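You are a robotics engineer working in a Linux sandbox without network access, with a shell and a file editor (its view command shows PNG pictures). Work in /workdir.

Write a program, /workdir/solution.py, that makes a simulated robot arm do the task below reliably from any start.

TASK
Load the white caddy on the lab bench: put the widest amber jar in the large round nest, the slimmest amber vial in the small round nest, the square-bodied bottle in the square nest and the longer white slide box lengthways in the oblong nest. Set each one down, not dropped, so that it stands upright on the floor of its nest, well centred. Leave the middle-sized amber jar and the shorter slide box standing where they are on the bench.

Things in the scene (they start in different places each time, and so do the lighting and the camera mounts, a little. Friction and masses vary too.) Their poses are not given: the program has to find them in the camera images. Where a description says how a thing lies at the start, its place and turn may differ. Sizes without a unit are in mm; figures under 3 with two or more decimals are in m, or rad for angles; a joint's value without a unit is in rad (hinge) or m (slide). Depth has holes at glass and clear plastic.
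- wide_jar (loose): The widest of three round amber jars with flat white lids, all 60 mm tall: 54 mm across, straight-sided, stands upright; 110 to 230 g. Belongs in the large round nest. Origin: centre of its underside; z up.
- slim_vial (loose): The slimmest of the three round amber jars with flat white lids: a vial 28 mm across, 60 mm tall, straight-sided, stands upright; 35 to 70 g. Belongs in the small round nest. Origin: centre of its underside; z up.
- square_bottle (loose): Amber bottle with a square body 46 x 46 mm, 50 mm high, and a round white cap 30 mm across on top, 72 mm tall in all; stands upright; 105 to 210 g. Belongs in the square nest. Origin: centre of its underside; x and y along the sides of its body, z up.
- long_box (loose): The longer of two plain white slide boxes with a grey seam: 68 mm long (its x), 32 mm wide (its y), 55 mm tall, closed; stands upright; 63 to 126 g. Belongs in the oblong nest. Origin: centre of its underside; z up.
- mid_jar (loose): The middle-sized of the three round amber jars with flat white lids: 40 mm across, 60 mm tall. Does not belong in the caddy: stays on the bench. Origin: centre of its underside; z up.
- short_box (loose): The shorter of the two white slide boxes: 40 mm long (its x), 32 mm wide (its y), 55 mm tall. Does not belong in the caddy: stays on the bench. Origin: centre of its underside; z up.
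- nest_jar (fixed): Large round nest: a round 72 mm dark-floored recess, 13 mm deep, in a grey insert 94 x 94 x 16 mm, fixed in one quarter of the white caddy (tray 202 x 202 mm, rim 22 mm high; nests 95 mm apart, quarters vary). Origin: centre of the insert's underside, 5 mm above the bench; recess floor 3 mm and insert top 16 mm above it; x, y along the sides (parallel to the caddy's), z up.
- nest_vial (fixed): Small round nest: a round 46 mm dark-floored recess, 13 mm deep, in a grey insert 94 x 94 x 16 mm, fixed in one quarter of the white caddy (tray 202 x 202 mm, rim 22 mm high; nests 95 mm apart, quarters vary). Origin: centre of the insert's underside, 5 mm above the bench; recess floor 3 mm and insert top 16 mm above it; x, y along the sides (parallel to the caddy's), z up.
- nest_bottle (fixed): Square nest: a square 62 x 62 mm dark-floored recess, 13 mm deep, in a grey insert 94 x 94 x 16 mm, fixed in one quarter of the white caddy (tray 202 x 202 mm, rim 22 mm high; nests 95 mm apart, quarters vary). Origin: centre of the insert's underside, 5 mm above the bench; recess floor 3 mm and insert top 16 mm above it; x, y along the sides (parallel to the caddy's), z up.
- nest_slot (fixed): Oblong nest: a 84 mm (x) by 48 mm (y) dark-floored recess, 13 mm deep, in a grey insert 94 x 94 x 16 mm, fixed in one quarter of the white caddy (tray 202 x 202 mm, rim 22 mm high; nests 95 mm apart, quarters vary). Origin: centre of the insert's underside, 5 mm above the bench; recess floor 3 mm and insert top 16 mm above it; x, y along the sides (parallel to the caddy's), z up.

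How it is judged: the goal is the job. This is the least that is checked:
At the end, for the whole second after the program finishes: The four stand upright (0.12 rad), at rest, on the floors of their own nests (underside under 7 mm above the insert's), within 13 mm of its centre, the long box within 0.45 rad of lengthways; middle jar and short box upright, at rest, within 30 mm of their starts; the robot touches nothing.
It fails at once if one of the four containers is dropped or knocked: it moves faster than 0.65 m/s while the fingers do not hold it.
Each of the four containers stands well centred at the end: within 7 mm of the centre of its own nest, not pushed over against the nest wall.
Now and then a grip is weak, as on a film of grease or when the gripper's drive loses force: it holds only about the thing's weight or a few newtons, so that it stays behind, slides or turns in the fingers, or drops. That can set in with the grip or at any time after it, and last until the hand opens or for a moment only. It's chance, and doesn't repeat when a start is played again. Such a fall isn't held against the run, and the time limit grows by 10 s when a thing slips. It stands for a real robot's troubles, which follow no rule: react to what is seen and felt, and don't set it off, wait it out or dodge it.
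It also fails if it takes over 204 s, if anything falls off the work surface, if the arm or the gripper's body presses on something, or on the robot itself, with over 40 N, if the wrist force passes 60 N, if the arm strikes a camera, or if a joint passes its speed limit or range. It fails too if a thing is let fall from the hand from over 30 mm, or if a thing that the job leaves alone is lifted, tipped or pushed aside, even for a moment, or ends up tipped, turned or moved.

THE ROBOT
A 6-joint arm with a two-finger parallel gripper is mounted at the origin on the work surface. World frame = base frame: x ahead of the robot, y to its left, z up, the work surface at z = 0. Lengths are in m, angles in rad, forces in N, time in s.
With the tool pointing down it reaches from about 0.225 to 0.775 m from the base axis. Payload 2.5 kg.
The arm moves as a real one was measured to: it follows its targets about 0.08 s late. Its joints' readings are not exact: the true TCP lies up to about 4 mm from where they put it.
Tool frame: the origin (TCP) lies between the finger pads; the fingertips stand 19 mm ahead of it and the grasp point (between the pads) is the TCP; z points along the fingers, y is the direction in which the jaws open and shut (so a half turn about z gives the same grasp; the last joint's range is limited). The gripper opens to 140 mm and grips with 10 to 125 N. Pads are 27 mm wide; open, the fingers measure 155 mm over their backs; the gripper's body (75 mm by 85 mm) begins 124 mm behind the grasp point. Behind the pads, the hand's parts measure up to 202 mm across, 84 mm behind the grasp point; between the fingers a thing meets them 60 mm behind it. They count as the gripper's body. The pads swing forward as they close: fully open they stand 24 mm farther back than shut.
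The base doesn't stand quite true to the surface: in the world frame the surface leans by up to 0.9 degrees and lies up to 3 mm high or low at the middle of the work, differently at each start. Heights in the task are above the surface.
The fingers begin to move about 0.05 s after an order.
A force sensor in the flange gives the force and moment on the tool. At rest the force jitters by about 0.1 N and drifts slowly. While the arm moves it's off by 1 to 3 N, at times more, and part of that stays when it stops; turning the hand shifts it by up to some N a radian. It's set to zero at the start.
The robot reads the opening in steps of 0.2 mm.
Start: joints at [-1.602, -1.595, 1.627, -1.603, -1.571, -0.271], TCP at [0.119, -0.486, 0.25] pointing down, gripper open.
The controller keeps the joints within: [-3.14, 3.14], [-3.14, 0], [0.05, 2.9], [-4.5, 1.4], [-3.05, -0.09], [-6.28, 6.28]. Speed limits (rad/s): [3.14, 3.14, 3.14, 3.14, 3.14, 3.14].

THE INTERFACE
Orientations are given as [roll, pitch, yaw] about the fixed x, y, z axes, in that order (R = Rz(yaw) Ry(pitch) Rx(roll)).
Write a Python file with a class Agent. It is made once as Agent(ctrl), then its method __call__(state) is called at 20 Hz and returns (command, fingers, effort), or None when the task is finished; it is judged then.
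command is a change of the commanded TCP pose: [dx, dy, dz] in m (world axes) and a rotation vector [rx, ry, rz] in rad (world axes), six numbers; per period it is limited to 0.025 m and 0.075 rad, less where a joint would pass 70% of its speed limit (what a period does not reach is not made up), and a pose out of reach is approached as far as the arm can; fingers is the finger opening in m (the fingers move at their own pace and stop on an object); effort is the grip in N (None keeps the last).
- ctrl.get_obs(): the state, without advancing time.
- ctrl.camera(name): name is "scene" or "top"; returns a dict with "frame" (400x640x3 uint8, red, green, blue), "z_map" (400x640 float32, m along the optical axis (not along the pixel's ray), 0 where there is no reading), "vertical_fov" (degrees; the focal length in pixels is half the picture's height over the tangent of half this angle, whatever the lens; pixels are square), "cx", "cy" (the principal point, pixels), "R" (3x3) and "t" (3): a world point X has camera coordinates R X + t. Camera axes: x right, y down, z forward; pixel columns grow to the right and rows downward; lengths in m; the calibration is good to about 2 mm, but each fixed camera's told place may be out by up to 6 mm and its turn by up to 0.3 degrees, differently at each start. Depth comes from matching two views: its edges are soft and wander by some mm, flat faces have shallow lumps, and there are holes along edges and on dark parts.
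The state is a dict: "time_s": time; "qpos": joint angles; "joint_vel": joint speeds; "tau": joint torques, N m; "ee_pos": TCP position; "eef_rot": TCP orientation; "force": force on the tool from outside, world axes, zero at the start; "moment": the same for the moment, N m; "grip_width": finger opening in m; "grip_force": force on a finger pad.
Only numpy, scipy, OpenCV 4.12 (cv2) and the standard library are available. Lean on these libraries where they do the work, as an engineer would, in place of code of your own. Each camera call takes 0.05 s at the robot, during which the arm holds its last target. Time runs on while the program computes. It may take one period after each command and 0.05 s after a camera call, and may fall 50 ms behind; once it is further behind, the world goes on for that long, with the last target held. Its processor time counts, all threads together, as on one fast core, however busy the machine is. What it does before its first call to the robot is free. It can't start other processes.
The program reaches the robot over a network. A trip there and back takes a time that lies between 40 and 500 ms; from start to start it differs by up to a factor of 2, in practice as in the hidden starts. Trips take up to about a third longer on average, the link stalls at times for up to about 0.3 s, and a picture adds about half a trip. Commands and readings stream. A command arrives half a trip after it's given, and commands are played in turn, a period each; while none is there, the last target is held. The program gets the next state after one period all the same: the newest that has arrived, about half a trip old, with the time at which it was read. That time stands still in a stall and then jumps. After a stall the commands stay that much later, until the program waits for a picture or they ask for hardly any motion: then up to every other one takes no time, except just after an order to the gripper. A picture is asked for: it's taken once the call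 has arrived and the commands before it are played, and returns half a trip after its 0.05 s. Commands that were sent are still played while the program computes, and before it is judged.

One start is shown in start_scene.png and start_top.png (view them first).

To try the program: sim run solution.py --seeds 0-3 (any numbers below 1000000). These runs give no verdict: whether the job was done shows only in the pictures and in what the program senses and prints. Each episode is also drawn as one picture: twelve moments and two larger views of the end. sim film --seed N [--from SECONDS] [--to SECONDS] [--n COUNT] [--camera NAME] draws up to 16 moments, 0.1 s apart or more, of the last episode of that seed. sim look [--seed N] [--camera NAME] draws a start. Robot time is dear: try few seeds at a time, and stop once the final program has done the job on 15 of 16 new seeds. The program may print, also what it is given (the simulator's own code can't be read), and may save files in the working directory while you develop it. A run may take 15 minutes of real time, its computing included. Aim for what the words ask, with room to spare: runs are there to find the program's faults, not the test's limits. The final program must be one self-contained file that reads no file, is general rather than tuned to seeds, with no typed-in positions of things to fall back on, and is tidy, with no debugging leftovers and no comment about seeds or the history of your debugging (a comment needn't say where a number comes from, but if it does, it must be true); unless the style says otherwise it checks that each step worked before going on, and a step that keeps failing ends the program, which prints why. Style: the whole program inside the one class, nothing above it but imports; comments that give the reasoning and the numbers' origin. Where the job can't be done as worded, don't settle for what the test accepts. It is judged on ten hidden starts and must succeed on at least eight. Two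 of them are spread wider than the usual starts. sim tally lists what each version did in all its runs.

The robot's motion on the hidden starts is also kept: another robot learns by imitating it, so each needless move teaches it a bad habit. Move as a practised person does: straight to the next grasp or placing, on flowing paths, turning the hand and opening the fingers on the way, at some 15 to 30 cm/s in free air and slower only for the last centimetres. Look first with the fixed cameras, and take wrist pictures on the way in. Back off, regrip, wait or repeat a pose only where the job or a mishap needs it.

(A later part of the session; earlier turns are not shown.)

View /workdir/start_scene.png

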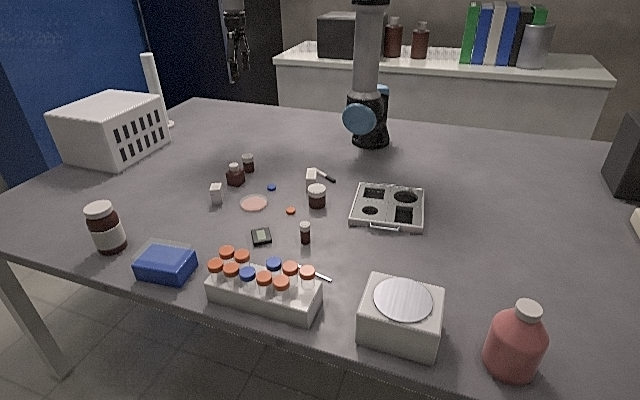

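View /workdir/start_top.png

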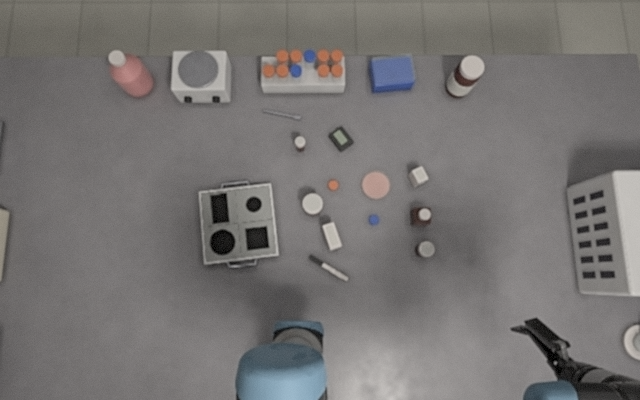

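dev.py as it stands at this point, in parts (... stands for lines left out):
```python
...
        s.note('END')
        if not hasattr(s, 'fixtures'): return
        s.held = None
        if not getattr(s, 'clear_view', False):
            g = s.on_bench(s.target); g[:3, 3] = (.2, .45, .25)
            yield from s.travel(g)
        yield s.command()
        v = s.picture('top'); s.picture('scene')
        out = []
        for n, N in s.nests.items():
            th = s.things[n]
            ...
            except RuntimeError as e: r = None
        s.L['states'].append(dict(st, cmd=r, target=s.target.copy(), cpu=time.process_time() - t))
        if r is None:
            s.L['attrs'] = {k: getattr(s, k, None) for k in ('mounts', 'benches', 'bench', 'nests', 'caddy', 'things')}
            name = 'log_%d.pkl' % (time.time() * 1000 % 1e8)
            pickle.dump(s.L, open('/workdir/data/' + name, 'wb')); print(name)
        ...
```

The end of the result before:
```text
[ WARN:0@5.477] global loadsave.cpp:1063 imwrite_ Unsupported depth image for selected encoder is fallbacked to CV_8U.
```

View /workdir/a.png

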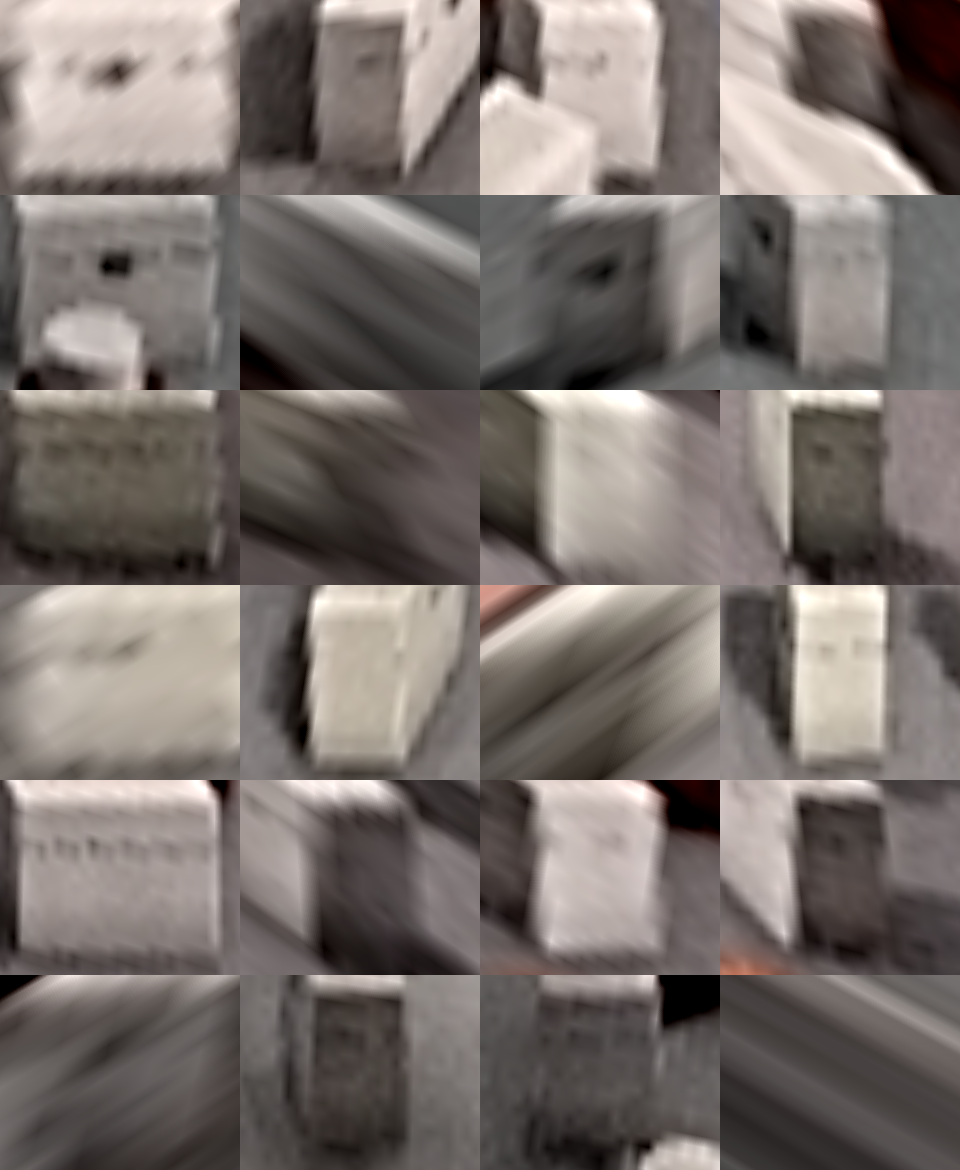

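```bash
cd /workdir; python3 - <<'E'
s=open('work.py').read()
def rep(a,b,n=1):
    global s
    assert a in s,a
    s=s.replace(a,b)
rep('''    # The lids' 15 mm height is read off the pictures.''','''    # From the pictures: the lids are 15 mm high and overhang the amber by about 1 mm.''')
rep("(True, .027, .027, 0, .045","(True, .026, .026, 0, .045");rep("(True, .014, .014, 0, .045","(True, .013, .013, 0, .045");rep("(True, .020, .020, 0, .045","(True, .019, .019, 0, .045")
rep('''is_round=solids[0][0], half=solids[0][1:3],
                      height=solids[-1][4], skin=np.vstack(skin), normals=np.vstack(normals),
                      white=np.array(white), hull=np.vstack(hull), pose=None, tries=0)''','''is_round=solids[0][0],
                      half=max(solid[1:3] for solid in solids), height=solids[-1][4],
                      skin=np.vstack(skin), normals=np.vstack(normals), white=np.array(white),
                      hull=np.vstack(hull), pose=None, seated=False, tries=0)''')
rep('''    # Six times the heaviest load's weight on each pad, yet light enough for the load to slide
    # in the fingers long before the wrist's 60 N limit.
    GRIP = 15.''','''    # Over five times the heaviest load's weight on each pad, yet light enough that a load which
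    # meets something slides in the fingers rather than loading the wrist.
    GRIP = 13.''')
rep("SIGHT_HEIGHT = .048         # a held container's underside when sighted over its nest","SIGHT_HEIGHT = .045         # how far above its resting place a held container is sighted")
rep("TRIES = 5 ","TRIES = 6 ")
rep('''    JOINT_RANGE = np.array([(-3.14, 3.14), (-3.14, 0), (.05, 2.9), (-4.5, 1.4), (-3.05, -.09)])
''','')
rep('''        self.opening = .14
''','''        self.loads = [self.things[name] for name in self.RECESSES]
        self.opening = self.next_opening = .14
''')
rep('''        top.depth = cv2.medianBlur(top.depth, 3)
        points = self.cloud(top)
''','''        # Where the containers stood the bench is known to be flat, clear and within reach.
        self.spare_spots = [thing.pose[:3, 3].copy() for thing in self.loads]

        # Clear plastic gives no depth: such holes are mapped as low things, like the dish.
        holes = cv2.morphologyEx((top.depth == 0).astype(np.uint8), cv2.MORPH_OPEN,
                                 np.ones((7, 7), np.uint8))
        clear = self.sample(holes, self.project(top, self.plan_view(.01))) > 0
        top.depth = cv2.medianBlur(top.depth, 3)
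        points = self.cloud(top)
''')
rep('''                                         np.ones((3, 3), np.uint8))
        return None''','''                                         np.ones((3, 3), np.uint8))
        self.fixtures[clear] = np.maximum(self.fixtures[clear], .015)
        return None''')
rep('''        cells = np.moveaxis(np.indices(self.MAP_SHAPE), 0, -1) * self.CELL + self.MAP_ORIGIN
        plan = np.dstack([cells, np.full(self.MAP_SHAPE, self.NEST_TOP)])
        grey = self.sample(top.colour, self.project(top, plan)).mean(-1)
''','''        grey = self.sample(top.colour, self.project(top, self.plan_view(self.NEST_TOP))).mean(-1)
''')
rep('''    def height_map(''','''    def plan_view(self, height):
        """The middle of every map cell, at one height."""
        cells = np.moveaxis(np.indices(self.MAP_SHAPE), 0, -1) * self.CELL + self.MAP_ORIGIN
        return np.dstack([cells, np.full(self.MAP_SHAPE, height)])

    def height_map(''')
rep('''        if not .2 < length < arm.a2 + arm.a3 - .015:
            return None''','''        # The wrist's 120 mm thick housing has to stay above the containers.
        if not .2 < length < arm.a2 + arm.a3 - .01 or knuckle[2] < .15:
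            return None''')
rep('''    def colour_misfit(self, view, thing, T, blockers=()):
        """The share of the thing's visible skin that is not the colour it should be."""
        points = self.apply(T, thing.skin)
''','''    def facing(self, view, thing, T, blockers=()):
        """The thing's skin points, and which of them the camera sees well."""
        points = self.apply(T, thing.skin)
''')
rep('''[(thing.solids, T), *blockers])
        if not seen.any():
''','''[(thing.solids, T), *blockers])
        return points, seen

    def depth_misfit(self, view, thing, T, blockers=()):
        """How far the depth readings lie behind the thing's visible skin, for each point."""
        points, seen = self.facing(view, thing, T, blockers)
        u, v = np.rint(self.project(view, points[seen])).astype(int).T
        read = view.depth[v.clip(0, view.depth.shape[0] - 1), u.clip(0, view.depth.shape[1] - 1)]
        return (read - (points[seen] - view.pose[:3, 3]) @ view.pose[:3, 2])[read > 0]

    def colour_misfit(self, view, thing, T, blockers=()):
        """The share of the thing's visible skin that is not the colour it should be."""
        points, seen = self.facing(view, thing, T, blockers)
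        if not seen.any():
''')
rep('''    # ------------------------------------------------------------------ the arm and the hand
''','''    # ------------------------------------------------------------------ looking again

    def confirm(self, thing, views):
        """Checks that a container is still about where it was left, and refines its pose."""
        others = self.others(thing)
        behind = self.depth_misfit(views[0], thing, thing.pose, others)
        if len(behind) < 5 or np.median(behind) < -.08:
            return True         # hidden by the arm: nothing speaks against it
        turns = (0,) if thing.is_round and thing.pose[2, 2] > .9 else np.arange(-2, 3) * .06
        T, score = self.align(views, lambda view, T: self.edges(view, thing, T, others),
                              thing.pose, .009, turns)
        behind = self.depth_misfit(views[0], thing, T, others)
        moved = np.linalg.norm((T - thing.pose)[:3, 3])
        self.note("confirm", thing.name, (T - thing.pose)[:3, 3] * 1e3, score, np.median(abs(behind)) * 1e3)
        thing.pose = T
        # Depth is good to about 3 mm; a container that has shifted 8 mm may be up on a rim.
        return score > .25 and moved < .008 and len(behind) >= 5 and np.median(abs(behind)) < .006

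    def resting_turns(self, thing):
        """The orientations in which a container can lie still, but for its turn on the bench."""
        turns = [(0, 0, 0), (np.pi, 0, 0), (np.pi / 2, 0, 0)]
        if thing.half[0] != thing.half[1]:
            turns.append((0, np.pi / 2, 0))
        return [self.pose(turn=turn) for turn in turns]

    def misfit(self, thing, T, views, points):
        """How badly a pose explains the edges, colours and depth, and a blob's points."""
        others = self.others(thing)
        cost = 60 * np.minimum(abs(self.distance_to(thing.solids, T, points)), .012).mean()
        for view, depth_weight in zip(views, (40, 15)):
            behind = self.depth_misfit(view, thing, T, others)
            cost += (depth_weight * (np.minimum(abs(behind), .015).sum() + .01) / (len(behind) + 1)
                     + .5 * self.colour_misfit(view, thing, T, others)
                     - self.match(view, *self.edges(view, thing, T, others), np.zeros((1, 3)))[0])
        return cost + 50 * max(0, -self.apply(T, thing.hull)[:, 2].min())

    def nudged(self, thing, T, change):
        """Pose T shifted by change[:3] and turned about the thing's middle by change[3:]."""
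        middle = self.apply(T, np.array([0, 0, thing.height / 2]))
        return self.pose(middle + change[:3], change[3:]) @ self.pose(-middle) @ T

    def fit_fallen(self, thing, blob, views):
        """The (misfit, pose) that best explains a blob as this container, lying any way at all."""
        others = self.others(thing)
        points = blob[::len(blob) // 150 + 1]
        centre, _, angle = cv2.minAreaRect(blob[:, :2].astype(np.float32))
        top = np.percentile(blob[:, 2], 92)
        guesses = []
        for rest in self.resting_turns(thing):
            on_end = abs(rest[2, 2]) > .5
            count = 1 if on_end and thing.is_round else 4 if on_end else 8
            for yaw in np.radians(angle) + np.arange(count) * np.pi / 4:
                T = self.pose(turn=(0, 0, yaw)) @ rest
                hull = self.apply(T, thing.hull)
                T[:2, 3] = centre - (hull.max(0) + hull.min(0))[:2] / 2
                under = top - np.ptp(hull[:, 2])
                # It lies flat on the bench, the caddy or a nest's floor, or else leans.
                level = min((0, self.NEST_FLOOR, self.NEST_TOP) if self.over_caddy(np.array(centre))
                            else (0,), key=lambda z: abs(z - under))
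                if abs(level - under) < .009:
                    flat = self.pose((0, 0, level - hull[:, 2].min())) @ T
                    turns = (0,) if on_end and thing.is_round else np.arange(-3, 4) * .13
                    flat = self.align(views, lambda view, T: self.edges(view, thing, T, others),
                                      flat, .006, turns, about=(*centre, 0))[0]
                    guesses.append((self.misfit(thing, flat, views, points), flat, False))
                if under > -.012:
                    T[2, 3] = top - hull[:, 2].max()
                    change = least_squares(lambda x: np.r_[
                        self.distance_to(thing.solids, self.nudged(thing, T, x), points),
                        .3 * x[:3], .008 * x[3:]], np.zeros(6), loss="soft_l1", f_scale=.003,
                        x_scale=[.01] * 3 + [.3] * 3, max_nfev=8).x
                    T = self.nudged(thing, T, change)
                    guesses.append((self.misfit(thing, T, views, points), T, True))
        guesses.sort(key=lambda guess: guess[0])
        results = [guess[:2] for guess in guesses if not guess[2]]
        for cost, T, _ in [guess for guess in guesses if guess[2]][:3]:
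            for size in (.004, .002, .002, .001):
                for change in np.vstack([np.eye(6), -np.eye(6)]) * np.repeat([size, 30 * size], 3):
                    trial = self.nudged(thing, T, change)
                    trial_cost = self.misfit(thing, trial, views, points)
                    if trial_cost < cost:
                        cost, T = trial_cost, trial
            results.append((cost + .08, T))     # a lean has more freedom to fit, so must earn it
        self.note("fits", thing.name, [(round(c, 2), round(T[2, 2], 2), round(T[2, 3] * 1e3)) for c, T in sorted(results, key=lambda r: r[0])[:5]])
        return min(results, key=lambda result: result[0], default=(np.inf, None))

    def seam_side(self, thing, views):
        """Positive if a box's seam is seen 39 mm above its supposed underside, not below its top."""
        ring, normals = self.outline(False, *thing.half, .003)
        inner = (abs(ring[:, :2]) < np.array(thing.half) - .004).any(1)
        ring, normals = ring[inner], normals[inner] @ thing.pose[:3, :3].T
        evidence = 0.
        for view, (sign, seam) in itertools.product(views, ((1, .039), (-1, thing.height - .039))):
            ray = view.pose[:3, 3] - thing.pose[:3, 3]
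            line = self.apply(thing.pose, ring + (0, 0, seam))
            seen = (normals @ ray > .3 * np.linalg.norm(ray)) & self.unhidden(view, line, self.others(thing))
            if seen.any():
                across = np.arange(-8, 9)[:, None, None] * .001 * thing.pose[:3, 2]
                grey = self.sample(view.colour, self.project(view, line[seen] + across)).mean(-1).sum(1)
                # A thin dark line: darker than both its sides, within 3 mm of where it should be.
                evidence += sign * max(0, (np.minimum(grey[:7], grey[10:]) - grey[5:12]).max())
        return evidence

    def search(self, lost, views):
        """Finds lost containers among the depth readings that nothing else accounts for."""
        points = self.cloud(views[0])
        floor = cv2.dilate(self.fixtures, np.ones((3, 3), np.uint8))[self.cells(points)]
        floor = np.where(self.over_caddy(points[:, :2]), .018, floor)
        points = points[(points[:, 2] > floor + .013) & (points[:, 2] < .12)
                        & (np.hypot(*points[:, :2].T) > .15) & (points[:, 0] > 0)]
        for solids, T in self.others(None):
            points = points[self.distance_to(solids, T, points) > .009]
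        blobs = [blob for blob in self.blobs(points) if .02 < np.ptp(blob[:, :2], axis=0).min()
                 and np.ptp(blob[:, :2], axis=0).max() < .12]
        blobs = sorted(blobs, key=len, reverse=True)[:len(lost) + 1]
        fits = sorted(((*self.fit_fallen(thing, blob, views), thing, k)
                       for thing in lost for k, blob in enumerate(blobs)), key=lambda fit: fit[0])
        taken = set()
        for cost, T, thing, k in fits:
            if cost < .6 and thing.pose is None and k not in taken:
                taken.add(k)
                thing.pose = T
                if thing.white.all():
                    # Standing on end it is upright unless the seam clearly says otherwise.
                    bias = 60 * T[2, 2]
                    if self.seam_side(thing, views) + bias < 0:
                        thing.pose = T @ self.pose((0, 0, thing.height), (np.pi, 0, 0))
                    self.note("seam", self.seam_side(thing, views))
                self.note("found", thing.name, cost, thing.pose[:3, 3] * 1e3, thing.pose[:3, 2])

    def over_caddy(self, xy):
        return abs((xy - self.caddy[:2, 3]) @ self.caddy[:2, :2]).max(-1) < .105

    def lookout(self, places):
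        """The nearest hand pose at which the arm hides the fewest places from the cameras."""
        hand = self.on_bench(self.target)
        upright = self.pose(turn=(0, 0, np.arctan2(hand[1, 1], hand[0, 1]) + np.pi / 2)) \\
            @ self.pose(turn=(np.pi, 0, 0))
        along = np.linspace(0, 1, 6)[:, None, None]
        best = None
        for radius, bearing in itertools.product((.3, .4, .5), np.arange(-1.3, 1.31, .1)):
            goal = self.pose((radius * np.cos(bearing), radius * np.sin(bearing), .2)) @ upright
            joints = self.arm_for(goal)
            links = (joints[:-1] + along * np.diff(joints, axis=0)).reshape(-1, 3)
            cost = np.linalg.norm((goal - hand)[:3, 3])
            for name, weight in (("top", 3), ("scene", .3)):
                eye = self.mounts[name][:3, 3]
                rays = (places - eye) / np.linalg.norm(places - eye, axis=1, keepdims=True)
                gaps = np.linalg.norm(np.cross((links - eye)[:, None], rays), axis=2)
                cost += weight * np.mean(gaps.min(0) < .1)      # half a link, and half a container
            if best is None or cost < best[0]:
                best = cost, goal
        return best[1]

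    def survey(self, places):
        """Moves the arm out of the view of these places and checks all four containers."""
        yield from self.travel(self.lookout(np.array(places)), max(self.opening, .06))
        for attempt in range(6):
            views = self.picture("top"), self.picture("scene")
            for thing in self.loads:
                if thing.pose is not None and not self.confirm(thing, views):
                    thing.pose = None
            lost = [thing for thing in self.loads if thing.pose is None]
            if lost:
                self.search(lost, views)
            if any(thing.pose is None for thing in lost):
                # It may have rolled under the arm: look from each side in turn.
                side = (-1) ** attempt
                yield from self.travel(self.lookout(np.array(
                    [(x, side * y, 0) for x in (.25, .45, .65) for y in (-.1, .1, .3, .5)])))
            # What lies on its side may still be rolling, until a second look agrees.
            elif all(abs(thing.pose[2, 2]) > .9 or not thing.is_round for thing in lost) or attempt > 3:
                break
            yield self.command()
        for thing in self.loads:
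            if thing.pose is None:
                raise RuntimeError(f"the {thing.name} cannot be found")
            local = np.linalg.inv(self.nests[thing.name]) @ thing.pose
            thing.seated = (np.hypot(*local[:2, 3]) < self.CENTRED and local[2, 3] < .004
                            and local[2, 2] > np.cos(.1)
                            and (thing.half[0] == thing.half[1] or abs(local[1, 0]) < .2))

    # ------------------------------------------------------------------ the arm and the hand
''')
rep('''reach, turns=(0,)):''','''reach, turns=(0,), about=None):''')
rep('''        origin = T[:3, 3]
''','''        origin = T[:3, 3] if about is None else np.array(about)
''')
rep('''        in_caddy = abs((points - caddy[:3, 3]) @ caddy[:3, :2]).max(1) < .105
        points[in_caddy, 2] = .022              # its rim, without the depth noise
''','''        points[self.over_caddy(points[:, :2]), 2] = .022        # its rim, without the depth noise
''')
# planning
a=s.index('    def plan_move(');b=s.index('    def route(')
s=s[:a]+'''    def rate_grasp(self, maps, grasp, width):
        """The (cost, opening) of coming down to a grasp."""
        if self.arm_for(grasp) is None:
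            return np.inf, 0
        # 16 mm a side is four times the doubt about the hand's place; 11 will do if crowded.
        return min((extra + self.crowding(maps, self.apply(grasp, self.hand_points(width + room))),
                    width + room) for extra, room in ((0, .032), (1.2, .022)))

    def rate_release(self, maps, hand, width):
        if self.arm_for(hand) is None:
            return np.inf
        return self.crowding(maps, self.apply(hand, self.hand_points(width + self.RELEASE)))

    def plans_to_nest(self, thing, maps):
        """Ways to grip a standing container from above and stand it in its nest."""
        start, nest = self.on_bench(self.target), self.nests[thing.name]
        sight = self.mounts["scene"][:2, 3] - nest[:2, 3]
        sight /= np.linalg.norm(sight)
        # Turns are counted in steps of 15 degrees.
        square = thing.half[0] == thing.half[1]
        grips = range(12) if thing.is_round else (0, 6)
        spins = range(0, 24, 1 if thing.is_round else 6 if square else 12)
        spots = {j: nest @ self.pose(turn=(0, 0, j * np.pi / 12)) for j in spins}
        releases = {}
        for k in grips:
            width = 2 * thing.half[1 if k == 0 else 0]
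            grip = self.pose((0, 0, self.GRIP_HEIGHT - self.pad_setback(width)),
                             (0, 0, k * np.pi / 12)) @ self.pose(turn=(np.pi, 0, 0))
            grasp, turn = self.nearest_twin(thing.pose @ grip, start)
            grip = np.linalg.inv(thing.pose) @ grasp
            cost, opening = self.rate_grasp(maps, grasp, width)
            # The narrow way is the surer grip, and a leaning thing is gripped with level jaws.
            cost += .5 * turn + 30 * (width - 2 * thing.half[1]) + 8 * abs(grasp[2, 1])
            for j, spot in spots.items():
                hand, key = spot @ grip, ((k + j) % 12, width)
                if key not in releases:
                    # A finger turned to the scene camera hides the load from it.
                    releases[key] = (self.rate_release(maps, hand, width)
                                     + 1.2 * (hand[:2, 1] @ sight) ** 2)
                swing = np.arccos(np.clip(hand[:3, 1] @ grasp[:3, 1], -1, 1))
                yield Record(cost=cost + releases[key] + .7 * swing, grasp=grasp, width=width,
                             opening=opening, spot=spot, seats=True)

    def plans_to_right(self, thing, maps):
        """Ways to roll a fallen container upright on the bench; on to its side if upside down.

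        The jaws close along the axis of the roll, and the hand takes part of the roll as a lean
        one way when gripping and the rest as a lean the other way when letting go.
        """
        start, T, up = self.on_bench(self.target), thing.pose, np.array([0, 0, 1.])
        inverted = T[2, 2] < -.6
        if not thing.is_round:
            jaws = [(sign * T[:3, k], 2 * thing.half[k]) for k in (0, 1) for sign in (1, -1)]
        elif inverted:
            jaws = [(T[:3, :2] @ (np.cos(a), np.sin(a)), 2 * thing.half[0])
                    for a in np.arange(8) * np.pi / 4]
        else:
            across = np.cross(T[:3, 2], up)
            jaws = [(across / np.linalg.norm(across), 2 * thing.half[0])]
        vacant = [spot for spot in self.spare_spots if maps[0][self.cells(spot)] < .005
                  and all(self.distance_to(*other, spot + .02 * up) > .045 for other in self.others(thing))]
        for axis, width in jaws:
            ahead = np.cross(axis, T[:3, 2])
            roll = np.arctan2(ahead[2], T[2, 2]) % (2 * np.pi) - inverted * np.pi / 2
            if abs(axis[2]) > .6 or roll > 2.3:
                continue
            flat = np.cross(up, axis) / np.hypot(*axis[:2])
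            level, down = np.eye(4), np.eye(4)
            level[:3, :3] = np.column_stack([-flat, np.cross(flat, up), up])
            down[:3, :3] = np.column_stack([flat, axis, np.cross(flat, axis)])
            # The container as it will rest: rolled about the jaws, and the jaws then levelled.
            rest = self.pose(turn=self.turn_between(down, level @ self.pose(turn=(0, 0, 0)) @ self.FLIP)) @ self.pose(turn=roll * axis) @ T
            rest[:3, 3] = 0
            rest[2, 3] = -self.apply(rest, thing.hull)[:, 2].min()
            for share in (.5, .35, .65, .2):
                options = []
                for lift in (0, .005, .01, .015):
                    grasp = self.pose(turn=-share * roll * axis) @ down
                    grasp[:3, 3] = self.apply(T, .034 * up) + lift * up
                    # A leaning pad's corner reaches 23 mm below the TCP; keep it 6 mm off the bench.
                    low = max(0, .029 - (rest @ np.linalg.inv(T) @ grasp)[2, 3])
                    grasp[:3, 3] += low * T[:3, :3] @ rest[2, :3]
                    grasp, turn = self.nearest_twin(grasp, start)
                    cost, opening = self.rate_grasp(maps, grasp, width)
                    options.append((cost + 60 * lift + .3 * turn + 20 * (grasp[2, 3] < .027), opening, grasp))
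                cost, opening, grasp = min(options, key=lambda option: option[0])
                for place, yaw in itertools.product(vacant, np.arange(-4, 5) * np.pi / 6):
                    spot = self.pose(place, (0, 0, yaw)) @ rest
                    hand = spot @ np.linalg.inv(T) @ grasp
                    yield Record(cost=cost + self.rate_release(maps, hand, width) + .5 * abs(yaw)
                                 + 3 * abs(share - .5) + 2 * np.linalg.norm(place - T[:3, 3]),
                                 grasp=grasp, width=width, opening=opening, spot=spot, seats=False)

    def choose(self):
        """The next container to move and the plan for it."""
        here, eye = self.on_bench(self.target)[:3, 3], self.mounts["scene"][:3, 3]

        def order(thing):
            # The one that saves most travel first, but far nests before those that would hide them.
            nest, place = self.nests[thing.name][:3, 3], thing.pose[:3, 3]
            return (np.linalg.norm(place - here) - np.linalg.norm(place - nest)
                    - 2 * np.linalg.norm(nest - eye) - self.over_caddy(place[:2]))

        choices = []
        for thing in sorted((thing for thing in self.loads if not thing.seated), key=order):
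            maps = self.obstacles((.015, .009, .006, .003), without=thing)
            planner = self.plans_to_nest if thing.pose[2, 2] > np.cos(.4) else self.plans_to_right
            plan = min(planner(thing, maps), key=lambda plan: plan.cost, default=Record(cost=np.inf))
            choices.append((thing, plan))
            if plan.cost < 3.5:     # else it is hemmed in, and moving another first may free it
                break
        thing, plan = min(choices, key=lambda choice: choice[1].cost)
        if plan.cost >= 20:
            raise RuntimeError(f"there is no room for the hand at the {thing.name}")
        return thing, plan

'''+s[b:]
rep('''            level, down = np.eye(4), np.eye(4)
            level[:3, :3] = np.column_stack([-flat, np.cross(flat, up), up])
''','''            down, level = np.eye(4), np.eye(4)
            level[:3, :3] = np.column_stack([flat, np.cross(flat, up), -up])
''')
rep('''self.turn_between(down, level @ self.pose(turn=(0, 0, 0)) @ self.FLIP)) @ self.pose(turn=roll * axis) @ T''','''self.turn_between(down, level)) @ self.pose(turn=roll * axis) @ T''')
rep('''roll = np.arctan2(ahead[2], T[2, 2])''','''roll = np.arctan2(ahead[2], T[2, 2])''')
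rep('''    CENTRED =''','''    RELEASE = .016              # opening beyond a container's width when letting go
    CENTRED =''')
rep('''        body = self.hand_points(max(self.opening, self.state["grip_width"], self.next_opening))
        margin = .015
        if self.held is not None:
            body = np.vstack([body, self.apply(self.load, self.held.hull[::2])])
''','''        if self.held is None:
            body = np.vstack([self.hand_points(self.opening), self.hand_points(self.next_opening)])
            margin = .015
        else:
            body = np.vstack([self.hand_points(self.held_width),
                              self.apply(self.load, self.held.hull[::2])])
''')
rep('''        span = max(np.hypot(*(b - a)[:2]), .05)
''','''        # Turning counts as travel, by how far it swings the fingers.
        span = np.hypot(*(b - a)[:2]) + .06 * np.linalg.norm(turn) + .001
        # With a container unaccounted for, first rise above wherever it might be.
        lowest = .15 if any(thing.pose is None for thing in self.loads) else 0
''')
rep("z_out, z_in = a[2], b[2] + .02","z_out, z_in = max(a[2], lowest), b[2] + min(.02, span / 8)")
rep('''            pieces = [line[0] + t * 0]
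''','''            pieces = []
''');rep("pieces[1], pieces[2][::-1]","pieces[0], pieces[1][::-1]")
a=s.index('    def load_slipped(')
s=s[:a]+'''    def grip_changed(self):
        return self.held is not None and abs(self.state["grip_width"] - self.held_width) > .004

    def follow(self, goal, points, progress, stop):
        """Streams a path. Returns False, having braked along it, if stop() comes true."""
        start = self.on_bench(self.target)
        turn = self.turn_between(start, goal)
        steps = self.pace(points, progress, np.linalg.norm(turn))
        count, at, rate = len(steps[0]), -1., 1.
        while at < count - 1:
            if rate < 1 or stop():
                rate -= .25
            if rate <= 0:
                break
            at += rate
            *position, part = (np.interp(at, np.arange(count), column) for column in steps)
            hand = self.pose(turn=part * turn) @ start
            hand[:3, 3] = position
            if part > .02:      # by now the fingers are clear of what they have just let go
                self.opening = self.next_opening
            yield self.command(hand)
        return rate == 1

    def travel(self, goal, opening=None):
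        """Moves through free air, setting the fingers on the way; False if the load slips."""
        self.next_opening = self.opening if opening is None else opening

        def stop():
            # The sensor's own errors stay under about 12 N.
            if np.linalg.norm(self.state["force"]) > 40:
                raise RuntimeError("the hand ran into something")
            return self.grip_changed()

        return (yield from self.follow(goal, *self.route(goal), stop))

    def wait_until(self, condition, seconds):
        for _ in range(round(seconds / self.PERIOD)):
            if condition():
                return True
            yield self.command()
        return condition()

    def fingers_stopped(self):
        """Waits until two readings, taken a period or so apart, show the same opening."""
        last = self.state
        for _ in range(40):
            yield self.command()
            if self.state["time_s"] > last["time_s"] + .03:
                if abs(self.state["grip_width"] - last["grip_width"]) < .0005:
                    return
                last = self.state

    def open_fingers(self, opening):
        before, self.opening = self.state["grip_width"], opening
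        self.held = None
        yield self.command()
        if not (yield from self.wait_until(lambda: self.state["grip_width"] > before + .002, 3)):
            raise RuntimeError("the fingers do not open")

    # ------------------------------------------------------------------ picking and placing

    def pick(self, thing, plan):
        """Goes to the container and grips it; returns whether it is in the fingers."""
        yield from self.travel(plan.grasp, plan.opening)
        for attempt in range(3):
            self.opening = 0.
            yield self.command()
            yield from self.wait_until(lambda: self.state["grip_force"] > self.GRIP / 2
                                       or self.state["grip_width"] < plan.width + .003, 2)
            if self.state["grip_force"] < self.GRIP / 2:
                yield from self.fingers_stopped()
            if abs(self.state["grip_width"] - plan.width) > .005:
                self.note("missed", self.state["grip_width"])
                yield from self.open_fingers(max(plan.opening, self.state["grip_width"] + .01))
                return False
            if self.state["grip_force"] > self.GRIP / 2 or attempt == 2:
                break
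            self.note("weak", self.state["grip_force"])
            yield from self.open_fingers(plan.width + self.RELEASE)     # it feels weak: grip anew
        self.held, self.held_width = thing, self.state["grip_width"]
        self.load = np.linalg.inv(plan.grasp) @ thing.pose
        # Closing centres the load between the pads. Along them it keeps the hand's error, plus
        # up to 3 mm by which that error differs across the bench and the load was mislocated.
        carry = np.eye(6)
        carry[3:] = np.hstack([-np.diag([1, 0, 1]) @ plan.grasp[:3, :3].T, np.zeros((3, 3))])
        self.doubt = carry @ self.doubt @ carry.T + np.diag([.5, .5, .3, 3, .8, 1.2]) ** 2 * 1e-6
        return True

    def spread(self, axes):
        """How the doubts bear on the load's place along some axes, and its covariance there."""
        H = axes @ np.hstack([np.eye(3), self.on_bench(self.target)[:3, :3]])
        return H, H @ self.doubt @ H.T

    def correct(self, axes, miss, noise):
        """Kalman update: along these axes the load is off by miss from where it was thought."""
        H, covariance = self.spread(axes)
        gain = self.doubt @ H.T @ np.linalg.inv(covariance + noise ** 2 * np.eye(len(H)))
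        change = gain @ miss
        self.doubt -= gain @ H @ self.doubt
        self.bench[:3, 3] -= self.bench[:3, :3] @ change[:3]
        self.load[:3, 3] += change[3:]

    def allow_slide(self, size):
        """Admits that the load may have slid up or down in the fingers by about this much."""
        up = self.on_bench(self.target)[2, :3]
        self.doubt[3:, 3:] += size ** 2 * np.outer(up, up)

    def sight_load(self):
        """Finds the held container in a scene picture and corrects where it is thought to be.

        Returns False if it has turned in the fingers, so that the hand has to be set anew.
        """
        yield self.command()    # the arm trails its target by 0.08 s
        thing, view, hand = self.held, self.picture("scene"), self.on_bench(self.target)
        ray = view.pose[:3, 3] - (hand @ self.load)[:3, 3]
        right = np.cross((0, 0, 1), ray)
        axes = np.array([right, np.cross(ray, right)])
        axes /= np.linalg.norm(axes, axis=1, keepdims=True)
        blockers = self.others(thing) + [
            ([(False, .016, .008, -.12, .021, False)],
             hand @ self.pose((0, side * (self.held_width / 2 + .006), 0))) for side in (-1, 1)]
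        # From 15 mm up to 36 mm down, as far as a load can slide and still be held.
        misses = np.mgrid[-.015:.0151:.0015, -.036:.0151:.0015].reshape(2, -1).T
        weight = np.linalg.inv(self.spread(axes)[1] + .001 ** 2 * np.eye(2))
        surprise = np.einsum("ij,jk,ik->i", misses, weight, misses)
        best = None
        for tilt in (0, .15, -.15, .3, -.3, .5, -.5):
            load = self.pose(turn=(0, tilt, 0)) @ self.load
            edges = self.edges(view, thing, hand @ load, blockers)
            # Slides and turns are rare, so they have to fit clearly better to be believed.
            scores = (self.match(view, *edges, misses @ axes) - .06 * (tilt != 0)
                      - .05 * np.minimum(surprise / 16, 1))
            if best is None or scores.max() > best.score:
                best = Record(score=scores.max(), k=scores.argmax(), tilt=tilt, load=load, edges=edges)
        fine = misses[best.k] + self.grid(.0015, .00025, np.eye(2))
        scores = self.match(view, *best.edges, fine @ axes)
        miss = fine[scores.argmax()]
        self.note("sight", thing.name, miss * 1e3, scores.max(), "tilt", best.tilt, "surprise", surprise[best.k], edges=best.edges, shift=miss @ axes, view=view, hand=hand, load=self.load.copy(), doubt=self.doubt.copy())
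        if best.score < .25:    # not made out: the touch will have to tell
            self.allow_slide(.004)
            return True
        self.load = best.load
        if best.tilt or surprise[best.k] > 12:
            self.allow_slide(.015)
            self.doubt[3, 3] += .002 ** 2
        self.correct(axes, miss, .0008)
        return best.tilt == 0

    def still_held(self):
        """After the fingers have moved on a load: whether they have it still, by another part."""
        yield from self.fingers_stopped()
        self.note("slip", self.state["grip_width"], self.state["grip_force"])
        self.held_width = self.state["grip_width"]
        return self.held_width > .015   # nothing here is thinner than 26 mm

    def lower(self, spot):
        """Lowers the load on to the spot by feel. Returns how high above it the load was stopped.

        None means that nothing was felt, as when the fingers slide on a load that stands.
        """
        vertical = np.array([[0, 0, 1.]])
        unsure = np.sqrt(self.spread(vertical)[1][0, 0])
        hand, goal = self.on_bench(self.target), spot @ np.linalg.inv(self.load)
        floor = goal[2, 3]
        goal[2, 3] = min(hand[2, 3], floor + max(.0015, 1.5 * unsure))
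        unloaded = self.state["force"][2]

        def felt():
            return self.state["force"][2] - unloaded > 4    # moving alone gives up to 3 N

        # The sideways correction is over before the load reaches the recess.
        t = np.linspace(0, 1, 20)
        sideways = 1 - (1 - np.minimum(1, 1.5 * t)) ** 2
        points = hand[:3, 3] + np.column_stack([sideways, sideways, t]) * (goal - hand)[:3, 3]
        yield from self.follow(goal, points, sideways, lambda: felt() or self.grip_changed())
        # The arm is about 15 N/mm stiff and a reading can be half a second old. So beyond the
        # expected floor the target never leads the last reading by more than 1 mm.
        blind = floor + max(0, 2 * unsure - .003)
        for _ in range(240):
            height = self.on_bench(self.measured())[2, 3]
            if felt():
                return height - floor
            if self.grip_changed() or height < floor - max(.003, 2 * unsure):
                break
            goal[2, 3] = min(goal[2, 3], max(goal[2, 3] - .0003, min(blind, height - .001)))
            yield self.command(goal)
        return None

    def place(self, spot):
        """Carries the load to the spot and stands it there; False if it is lost on the way."""
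        thing, sighted = self.held, False
        for attempt in range(6):
            if not sighted:
                over = self.pose((0, 0, self.SIGHT_HEIGHT)) @ spot @ np.linalg.inv(self.load)
                arrived = yield from self.travel(over)
                if not arrived and not (yield from self.still_held()):
                    return False
                sighted = (yield from self.sight_load()) and arrived
                yield self.command()    # brings a reading from after the picture
                if self.grip_changed():
                    sighted = False
                    if not (yield from self.still_held()):
                        return False
                if not sighted:
                    continue
            early = yield from self.lower(spot)
            self.note("touch", None if early is None else early * 1e3)
            if self.grip_changed():
                yield from self.open_fingers(self.held_width + self.RELEASE)
                return False
            if early is None:
                break
            hand = self.on_bench(self.target)
            hand[2, 3] = self.on_bench(self.measured())[2, 3]
            yield self.command(hand)    # takes the pressure off
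            if early > .008:            # stopped by the rim, or it has slid since it was sighted
                self.allow_slide(.005)
                self.doubt[:2, :2] += .003 ** 2 * np.eye(2)
                sighted = False
                continue
            # The scene camera cannot tell lower from nearer. The touch can, so it may show that
            # the load is off centre after all.
            self.correct(np.array([[0, 0, 1.]]), [-early], .0005)
            hand = self.on_bench(self.target)
            off = (spot - hand @ self.load)[:2, 3]
            self.note("off", off * 1e3, self.bench[:3, 3] * 1e3)
            if np.linalg.norm(off) < .003:
                break
            for rise in (.001, .002, .003):
                yield self.command(self.pose((0, 0, rise)) @ hand)
            yield from self.wait_until(lambda: self.measured()[2, 3] > self.target[2, 3] - .001, 1.5)
        else:
            raise RuntimeError(f"the {thing.name} cannot be set down")
        thing.pose = spot.copy()
        yield from self.open_fingers(self.held_width + self.RELEASE)
        return True

    # ------------------------------------------------------------------ the job

    def job(self):
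        self.target = self.measured()
        for _ in range(3):
            missing = self.first_look()
            if not missing:
                break
            yield self.command()
        else:
            raise RuntimeError(f"could not find {missing}")

        while not all(thing.seated for thing in self.loads):
            thing, plan = self.choose()
            self.note("plan", thing.name, plan.cost, plan.opening, plan.seats)
            thing.tries += 1
            if thing.tries > self.TRIES:
                raise RuntimeError(f"the {thing.name} is not in its nest after {self.TRIES} tries")
            origin = thing.pose[:3, 3]
            done = (yield from self.pick(thing, plan)) and (yield from self.place(plan.spot))
            if not done:
                # It has stayed behind, or fallen somewhere along the way it was carried.
                self.held = thing.pose = None
                here = self.on_bench(self.target)[:3, 3] * (1, 1, 0)
                nearest = here + (origin - here) * min(1, .25 / (np.linalg.norm(origin - here) + 1e-6))
                yield from self.survey(np.linspace(nearest, here, 5))
            elif not plan.seats:
                yield from self.survey([plan.spot[:3, 3]])
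            else:
                thing.seated = True
                if all(load.seated for load in self.loads):
                    yield from self.survey([nest[:3, 3] for nest in self.nests.values()])
        print("All four containers stand in their nests.")
'''
rep("def pace(self, points, progress, angle, end_speed=0.):","def pace(self, points, progress, angle):")
rep("speed[0], speed[-1] = 0, end_speed","speed[0] = speed[-1] = 0")
open('work.py','w').write(s)
w=open('wrap.txt').read()
w=w.replace("if not getattr(s, 'clear_view', False):","if not all(t.seated for t in s.loads):").replace("        v = s.picture('top'); s.picture('scene')\n","        v = s.picture('top')\n")
w=w.replace("'things')}","'things', 'fixtures', 'spare_spots')}")
open('wrap.txt','w').write(w)
E
cat work.py wrap.txt > dev.py; sim run dev.py --seeds 2-5
```

```text
seed 2: ran (46.98 s, 0.71 s of it while the program computed)
  peaks (forces smoothed over 0.04 s; joint_speed as a share of its limit): {'wrist_N': 34.82, 'joint_speed': 0.25}
  printed:
    0.00 plan wide_jar 0.718 0.086 True
    7.01 sight wide_jar [4.  0.5] 0.512 tilt 0 surprise 1.268
    10.53 touch None
    10.97 plan square_bottle 0.967 0.078 True
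    15.38 sight square_bottle [0.25 3.75] 0.420 tilt 0 surprise 1.817
    17.02 touch 0.560
    17.06 off [0.62 0.04] [ 3.15 -3.03 -1.62]
    17.48 plan slim_vial 0.168 0.060 True
    23.10 sight slim_vial [1.5 3.5] 0.608 tilt 0 surprise 2.671
    25.42 touch -0.269
    25.47 off [-0.28  0.  ] [ 4.04 -3.71 -1.71]
    25.87 plan long_box 0.567 0.064 True
    32.06 sight long_box [3. 2.] 0.549 tilt 0 surprise 2.443
    34.80 touch -1.054
    34.84 off [-0.96  0.04] [ 2.21 -4.32 -1.8 ]
    36.88 confirm wide_jar [0.  0.5 0. ] 0.553 3.262
    36.88 confirm slim_vial [1.  1.5 0. ] 0.494 4.892
    36.88 confirm square_bottle [7.  1.5 0. ] 0.441 3.036
    36.88 confirm long_box [1.5 1.  0. ] 0.507 1.874
    36.88 plan square_bottle 0.169 0.078 True
    40.50 sight square_bottle [-1.   3.5] 0.403 tilt 0 surprise 2.378
    42.00 touch 1.519
    42.05 off [1.44 0.01] [ 3.93 -3.66 -1.79]
    43.73 confirm wide_jar [-0.5  0.   0. ] 0.549 2.202
    43.73 confirm slim_vial [ 0. -1.  0.] 0.494 3.650
    43.73 confirm square_bottle [3.5 3.  0. ] 0.443 2.266
    43.73 confirm long_box [0. 0. 0.] 0.501 3.234
    All four containers stand in their nests.
    43.73 END
    FINAL wide_jar [-1.   0.5] t0.00 s0.56 | slim_vial [ 1. -1.] t0.00 s0.49 | square_bottle [-8. -1.] t0.01 s0.43 | long_box [1.5 2. ] t-0.02 s0.50
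    log_18488899.pkl
seed 3: ran (39.13 s, 0.63 s of it while the program computed)
  peaks (forces smoothed over 0.04 s; joint_speed as a share of its limit): {'wrist_N': 25.86, 'joint_speed': 0.27}
  printed:
    0.00 plan wide_jar 0.656 0.086 True
    7.02 sight wide_jar [ 3.25 -2.5 ] 0.466 tilt 0 surprise 1.983
    8.93 touch 1.233
    8.98 off [1.33 0.06] [-0.71 -3.29 -8.58]
    9.51 plan square_bottle 0.339 0.078 True
    15.37 sight square_bottle [-2.    4.25] 0.415 tilt 0 surprise 2.421
    17.33 touch 1.706
    17.38 off [1.8  0.25] [-2.94 -1.6  -8.6 ]
    17.93 plan slim_vial 0.333 0.060 True
    22.08 sight slim_vial [0.25 1.5 ] 0.544 tilt 0 surprise 0.482
    23.98 touch 1.184
    24.03 off [ 1.13 -0.02] [-2.47 -1.46 -8.56]
    24.57 plan long_box 0.521 0.064 True
    31.23 sight long_box [ 1.25 -1.25] 0.645 tilt 0 surprise 1.432
    33.17 touch 0.739
    33.22 off [0.72 0.08] [-1.54 -2.   -8.49]
    35.42 confirm wide_jar [-4.  -1.5  0. ] 0.515 1.837
    35.42 confirm slim_vial [-1.  0.  0.] 0.511 5.152
    35.42 confirm square_bottle [-2.5  0.   0. ] 0.439 4.530
    35.42 confirm long_box [-4.5 -1.   0. ] 0.566 3.257
    All four containers stand in their nests.
    35.42 END
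    FINAL wide_jar [-4.5 -1.5] t0.00 s0.56 | slim_vial [-1.  -0.5] t0.00 s0.52 | square_bottle [ 2.5 -2.5] t0.00 s0.43 | long_box [-4.  0.] t0.02 s0.47
    log_18460566.pkl
seed 4: ran (44.35 s, 3.35 s of it while the program computed)
  peaks (forces smoothed over 0.04 s; joint_speed as a share of its limit): {'wrist_N': 35.3, 'joint_speed': 0.43}
  printed:
    0.00 plan square_bottle 0.826 0.078 True
    5.17 slip 0.000 0.000
    6.40 confirm wide_jar [ 1.  -1.5  0. ] 0.471 2.382
    6.40 confirm slim_vial [1.5 0.  0. ] 0.433 5.397
    6.40 confirm long_box [0. 0. 0.] 0.377 3.605
    6.40 fits square_bottle [(np.float64(0.08), np.float64(1.0), 0), (np.float64(0.11), np.float64(1.0), 0), (np.float64(0.17), np.float64(1.0), 1), (np.float64(0.25), np.float64(1.0), 0), (np.float64(0.25), np.float64(1.0), 2)]
    6.40 fits square_bottle [(np.float64(1.49), np.float64(0.26), 25), (np.float64(1.54), np.float64(-0.03), 33), (np.float64(1.59), np.float64(0.0), 23), (np.float64(1.65), np.float64(0.0), 23), (np.float64(1.78), np.float64(0.0), 23)]
    6.40 found square_bottle 0.082 [ 466.4  -357.18    0.  ] [0. 0. 1.]
    6.40 plan square_bottle 0.521 0.078 True
    14.97 sight square_bottle [2.   2.75] 0.414 tilt 0 surprise 0.720
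    16.80 touch 0.679
    16.85 off [0.73 0.16] [0.53 0.24 6.24]
    17.30 plan long_box 1.444 0.064 True
    21.51 sight long_box [3.  1.5] 0.450 tilt 0 surprise 1.238
    23.43 touch 0.143
    23.48 off [0.12 0.02] [ 1.96 -1.    6.22]
    23.88 plan wide_jar 0.312 0.086 True
    28.60 sight wide_jar [ 0.  -0.5] 0.423 tilt 0 surprise 0.000
    30.49 touch 0.428
    30.52 off [0.4  0.14] [ 1.98 -1.01  6.25]
    30.93 plan slim_vial 0.102 0.060 True
    35.41 sight slim_vial [-0.25 -2.25] 0.559 tilt 0 surprise 0.433
    37.09 touch 3.877
    37.21 off [3.57 0.87] [ 1.84 -0.9   6.47]
    38.77 touch 0.267
    38.82 off [0.13 0.03] [ 1.85 -0.9   6.48]
    40.92 confirm wide_jar [-2.5 -0.5  0. ] 0.518 3.695
    40.92 confirm slim_vial [-1.5  0.   0. ] 0.499 2.735
    40.92 confirm square_bottle [-3.  -0.5  0. ] 0.378 5.058
    40.92 confirm long_box [1. 1. 0.] 0.490 3.242
    All four containers stand in their nests.
    40.92 END
    FINAL wide_jar [-3.5 -1.5] t0.00 s0.59 | slim_vial [-2.  -0.5] t0.00 s0.53 | square_bottle [-3.  -3.5] t0.07 s0.40 | long_box [1. 1.] t0.00 s0.55
    log_18513193.pkl
seed 5: ran (36.54 s, 1.16 s of it while the program computed)
  peaks (forces smoothed over 0.04 s; joint_speed as a share of its limit): {'wrist_N': 19.18, 'joint_speed': 0.22}
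  printed:
    0.00 plan square_bottle 0.702 0.078 True
    7.38 sight square_bottle [2.25 1.25] 0.423 tilt 0 surprise 0.783
    9.06 touch 1.328
    9.11 off [1.36 0.01] [ 0.45 -1.62  1.62]
    9.52 plan long_box 0.732 0.064 True
    14.71 sight long_box [1.25 2.5 ] 0.527 tilt 0 surprise 2.469
    16.53 touch 0.569
    16.58 off [ 0.61 -0.02] [ 1.56 -2.09  1.6 ]
    17.01 plan wide_jar 0.154 0.086 True
    21.75 sight wide_jar [-1.5  1.5] 0.483 tilt 0 surprise 1.053
    23.51 touch 0.453
    23.57 off [0.48 0.04] [-0.12 -1.4   1.61]
    23.97 plan slim_vial 0.102 0.060 True
    29.17 sight slim_vial [0.25 1.25] 0.552 tilt 0 surprise 0.456
    30.93 touch 0.408
    30.98 off [0.41 0.04] [ 0.11 -1.49  1.6 ]
    32.94 confirm wide_jar [2.5 1.  0. ] 0.523 1.903
    32.94 confirm slim_vial [0. 0. 0.] 0.541 2.995
    32.94 confirm square_bottle [-3.5  0.   0. ] 0.453 4.319
    32.94 confirm long_box [2. 0. 0.] 0.539 3.267
    All four containers stand in their nests.
    32.94 END
    FINAL wide_jar [3. 2.] t0.00 s0.56 | slim_vial [ 0.  -1.5] t0.00 s0.56 | square_bottle [-3.  -1.5] t0.12 s0.43 | long_box [2.5 1.5] t-0.02 s0.53
    log_18458655.pkl
seed 2 drawn, picture: /workdir/pics/film_12_2.png
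seed 3 drawn, picture: /workdir/pics/film_12_3.png
seed 4 drawn, picture: /workdir/pics/film_12_4.png
seed 5 drawn, picture: /workdir/pics/film_12_5.png
4 run
```

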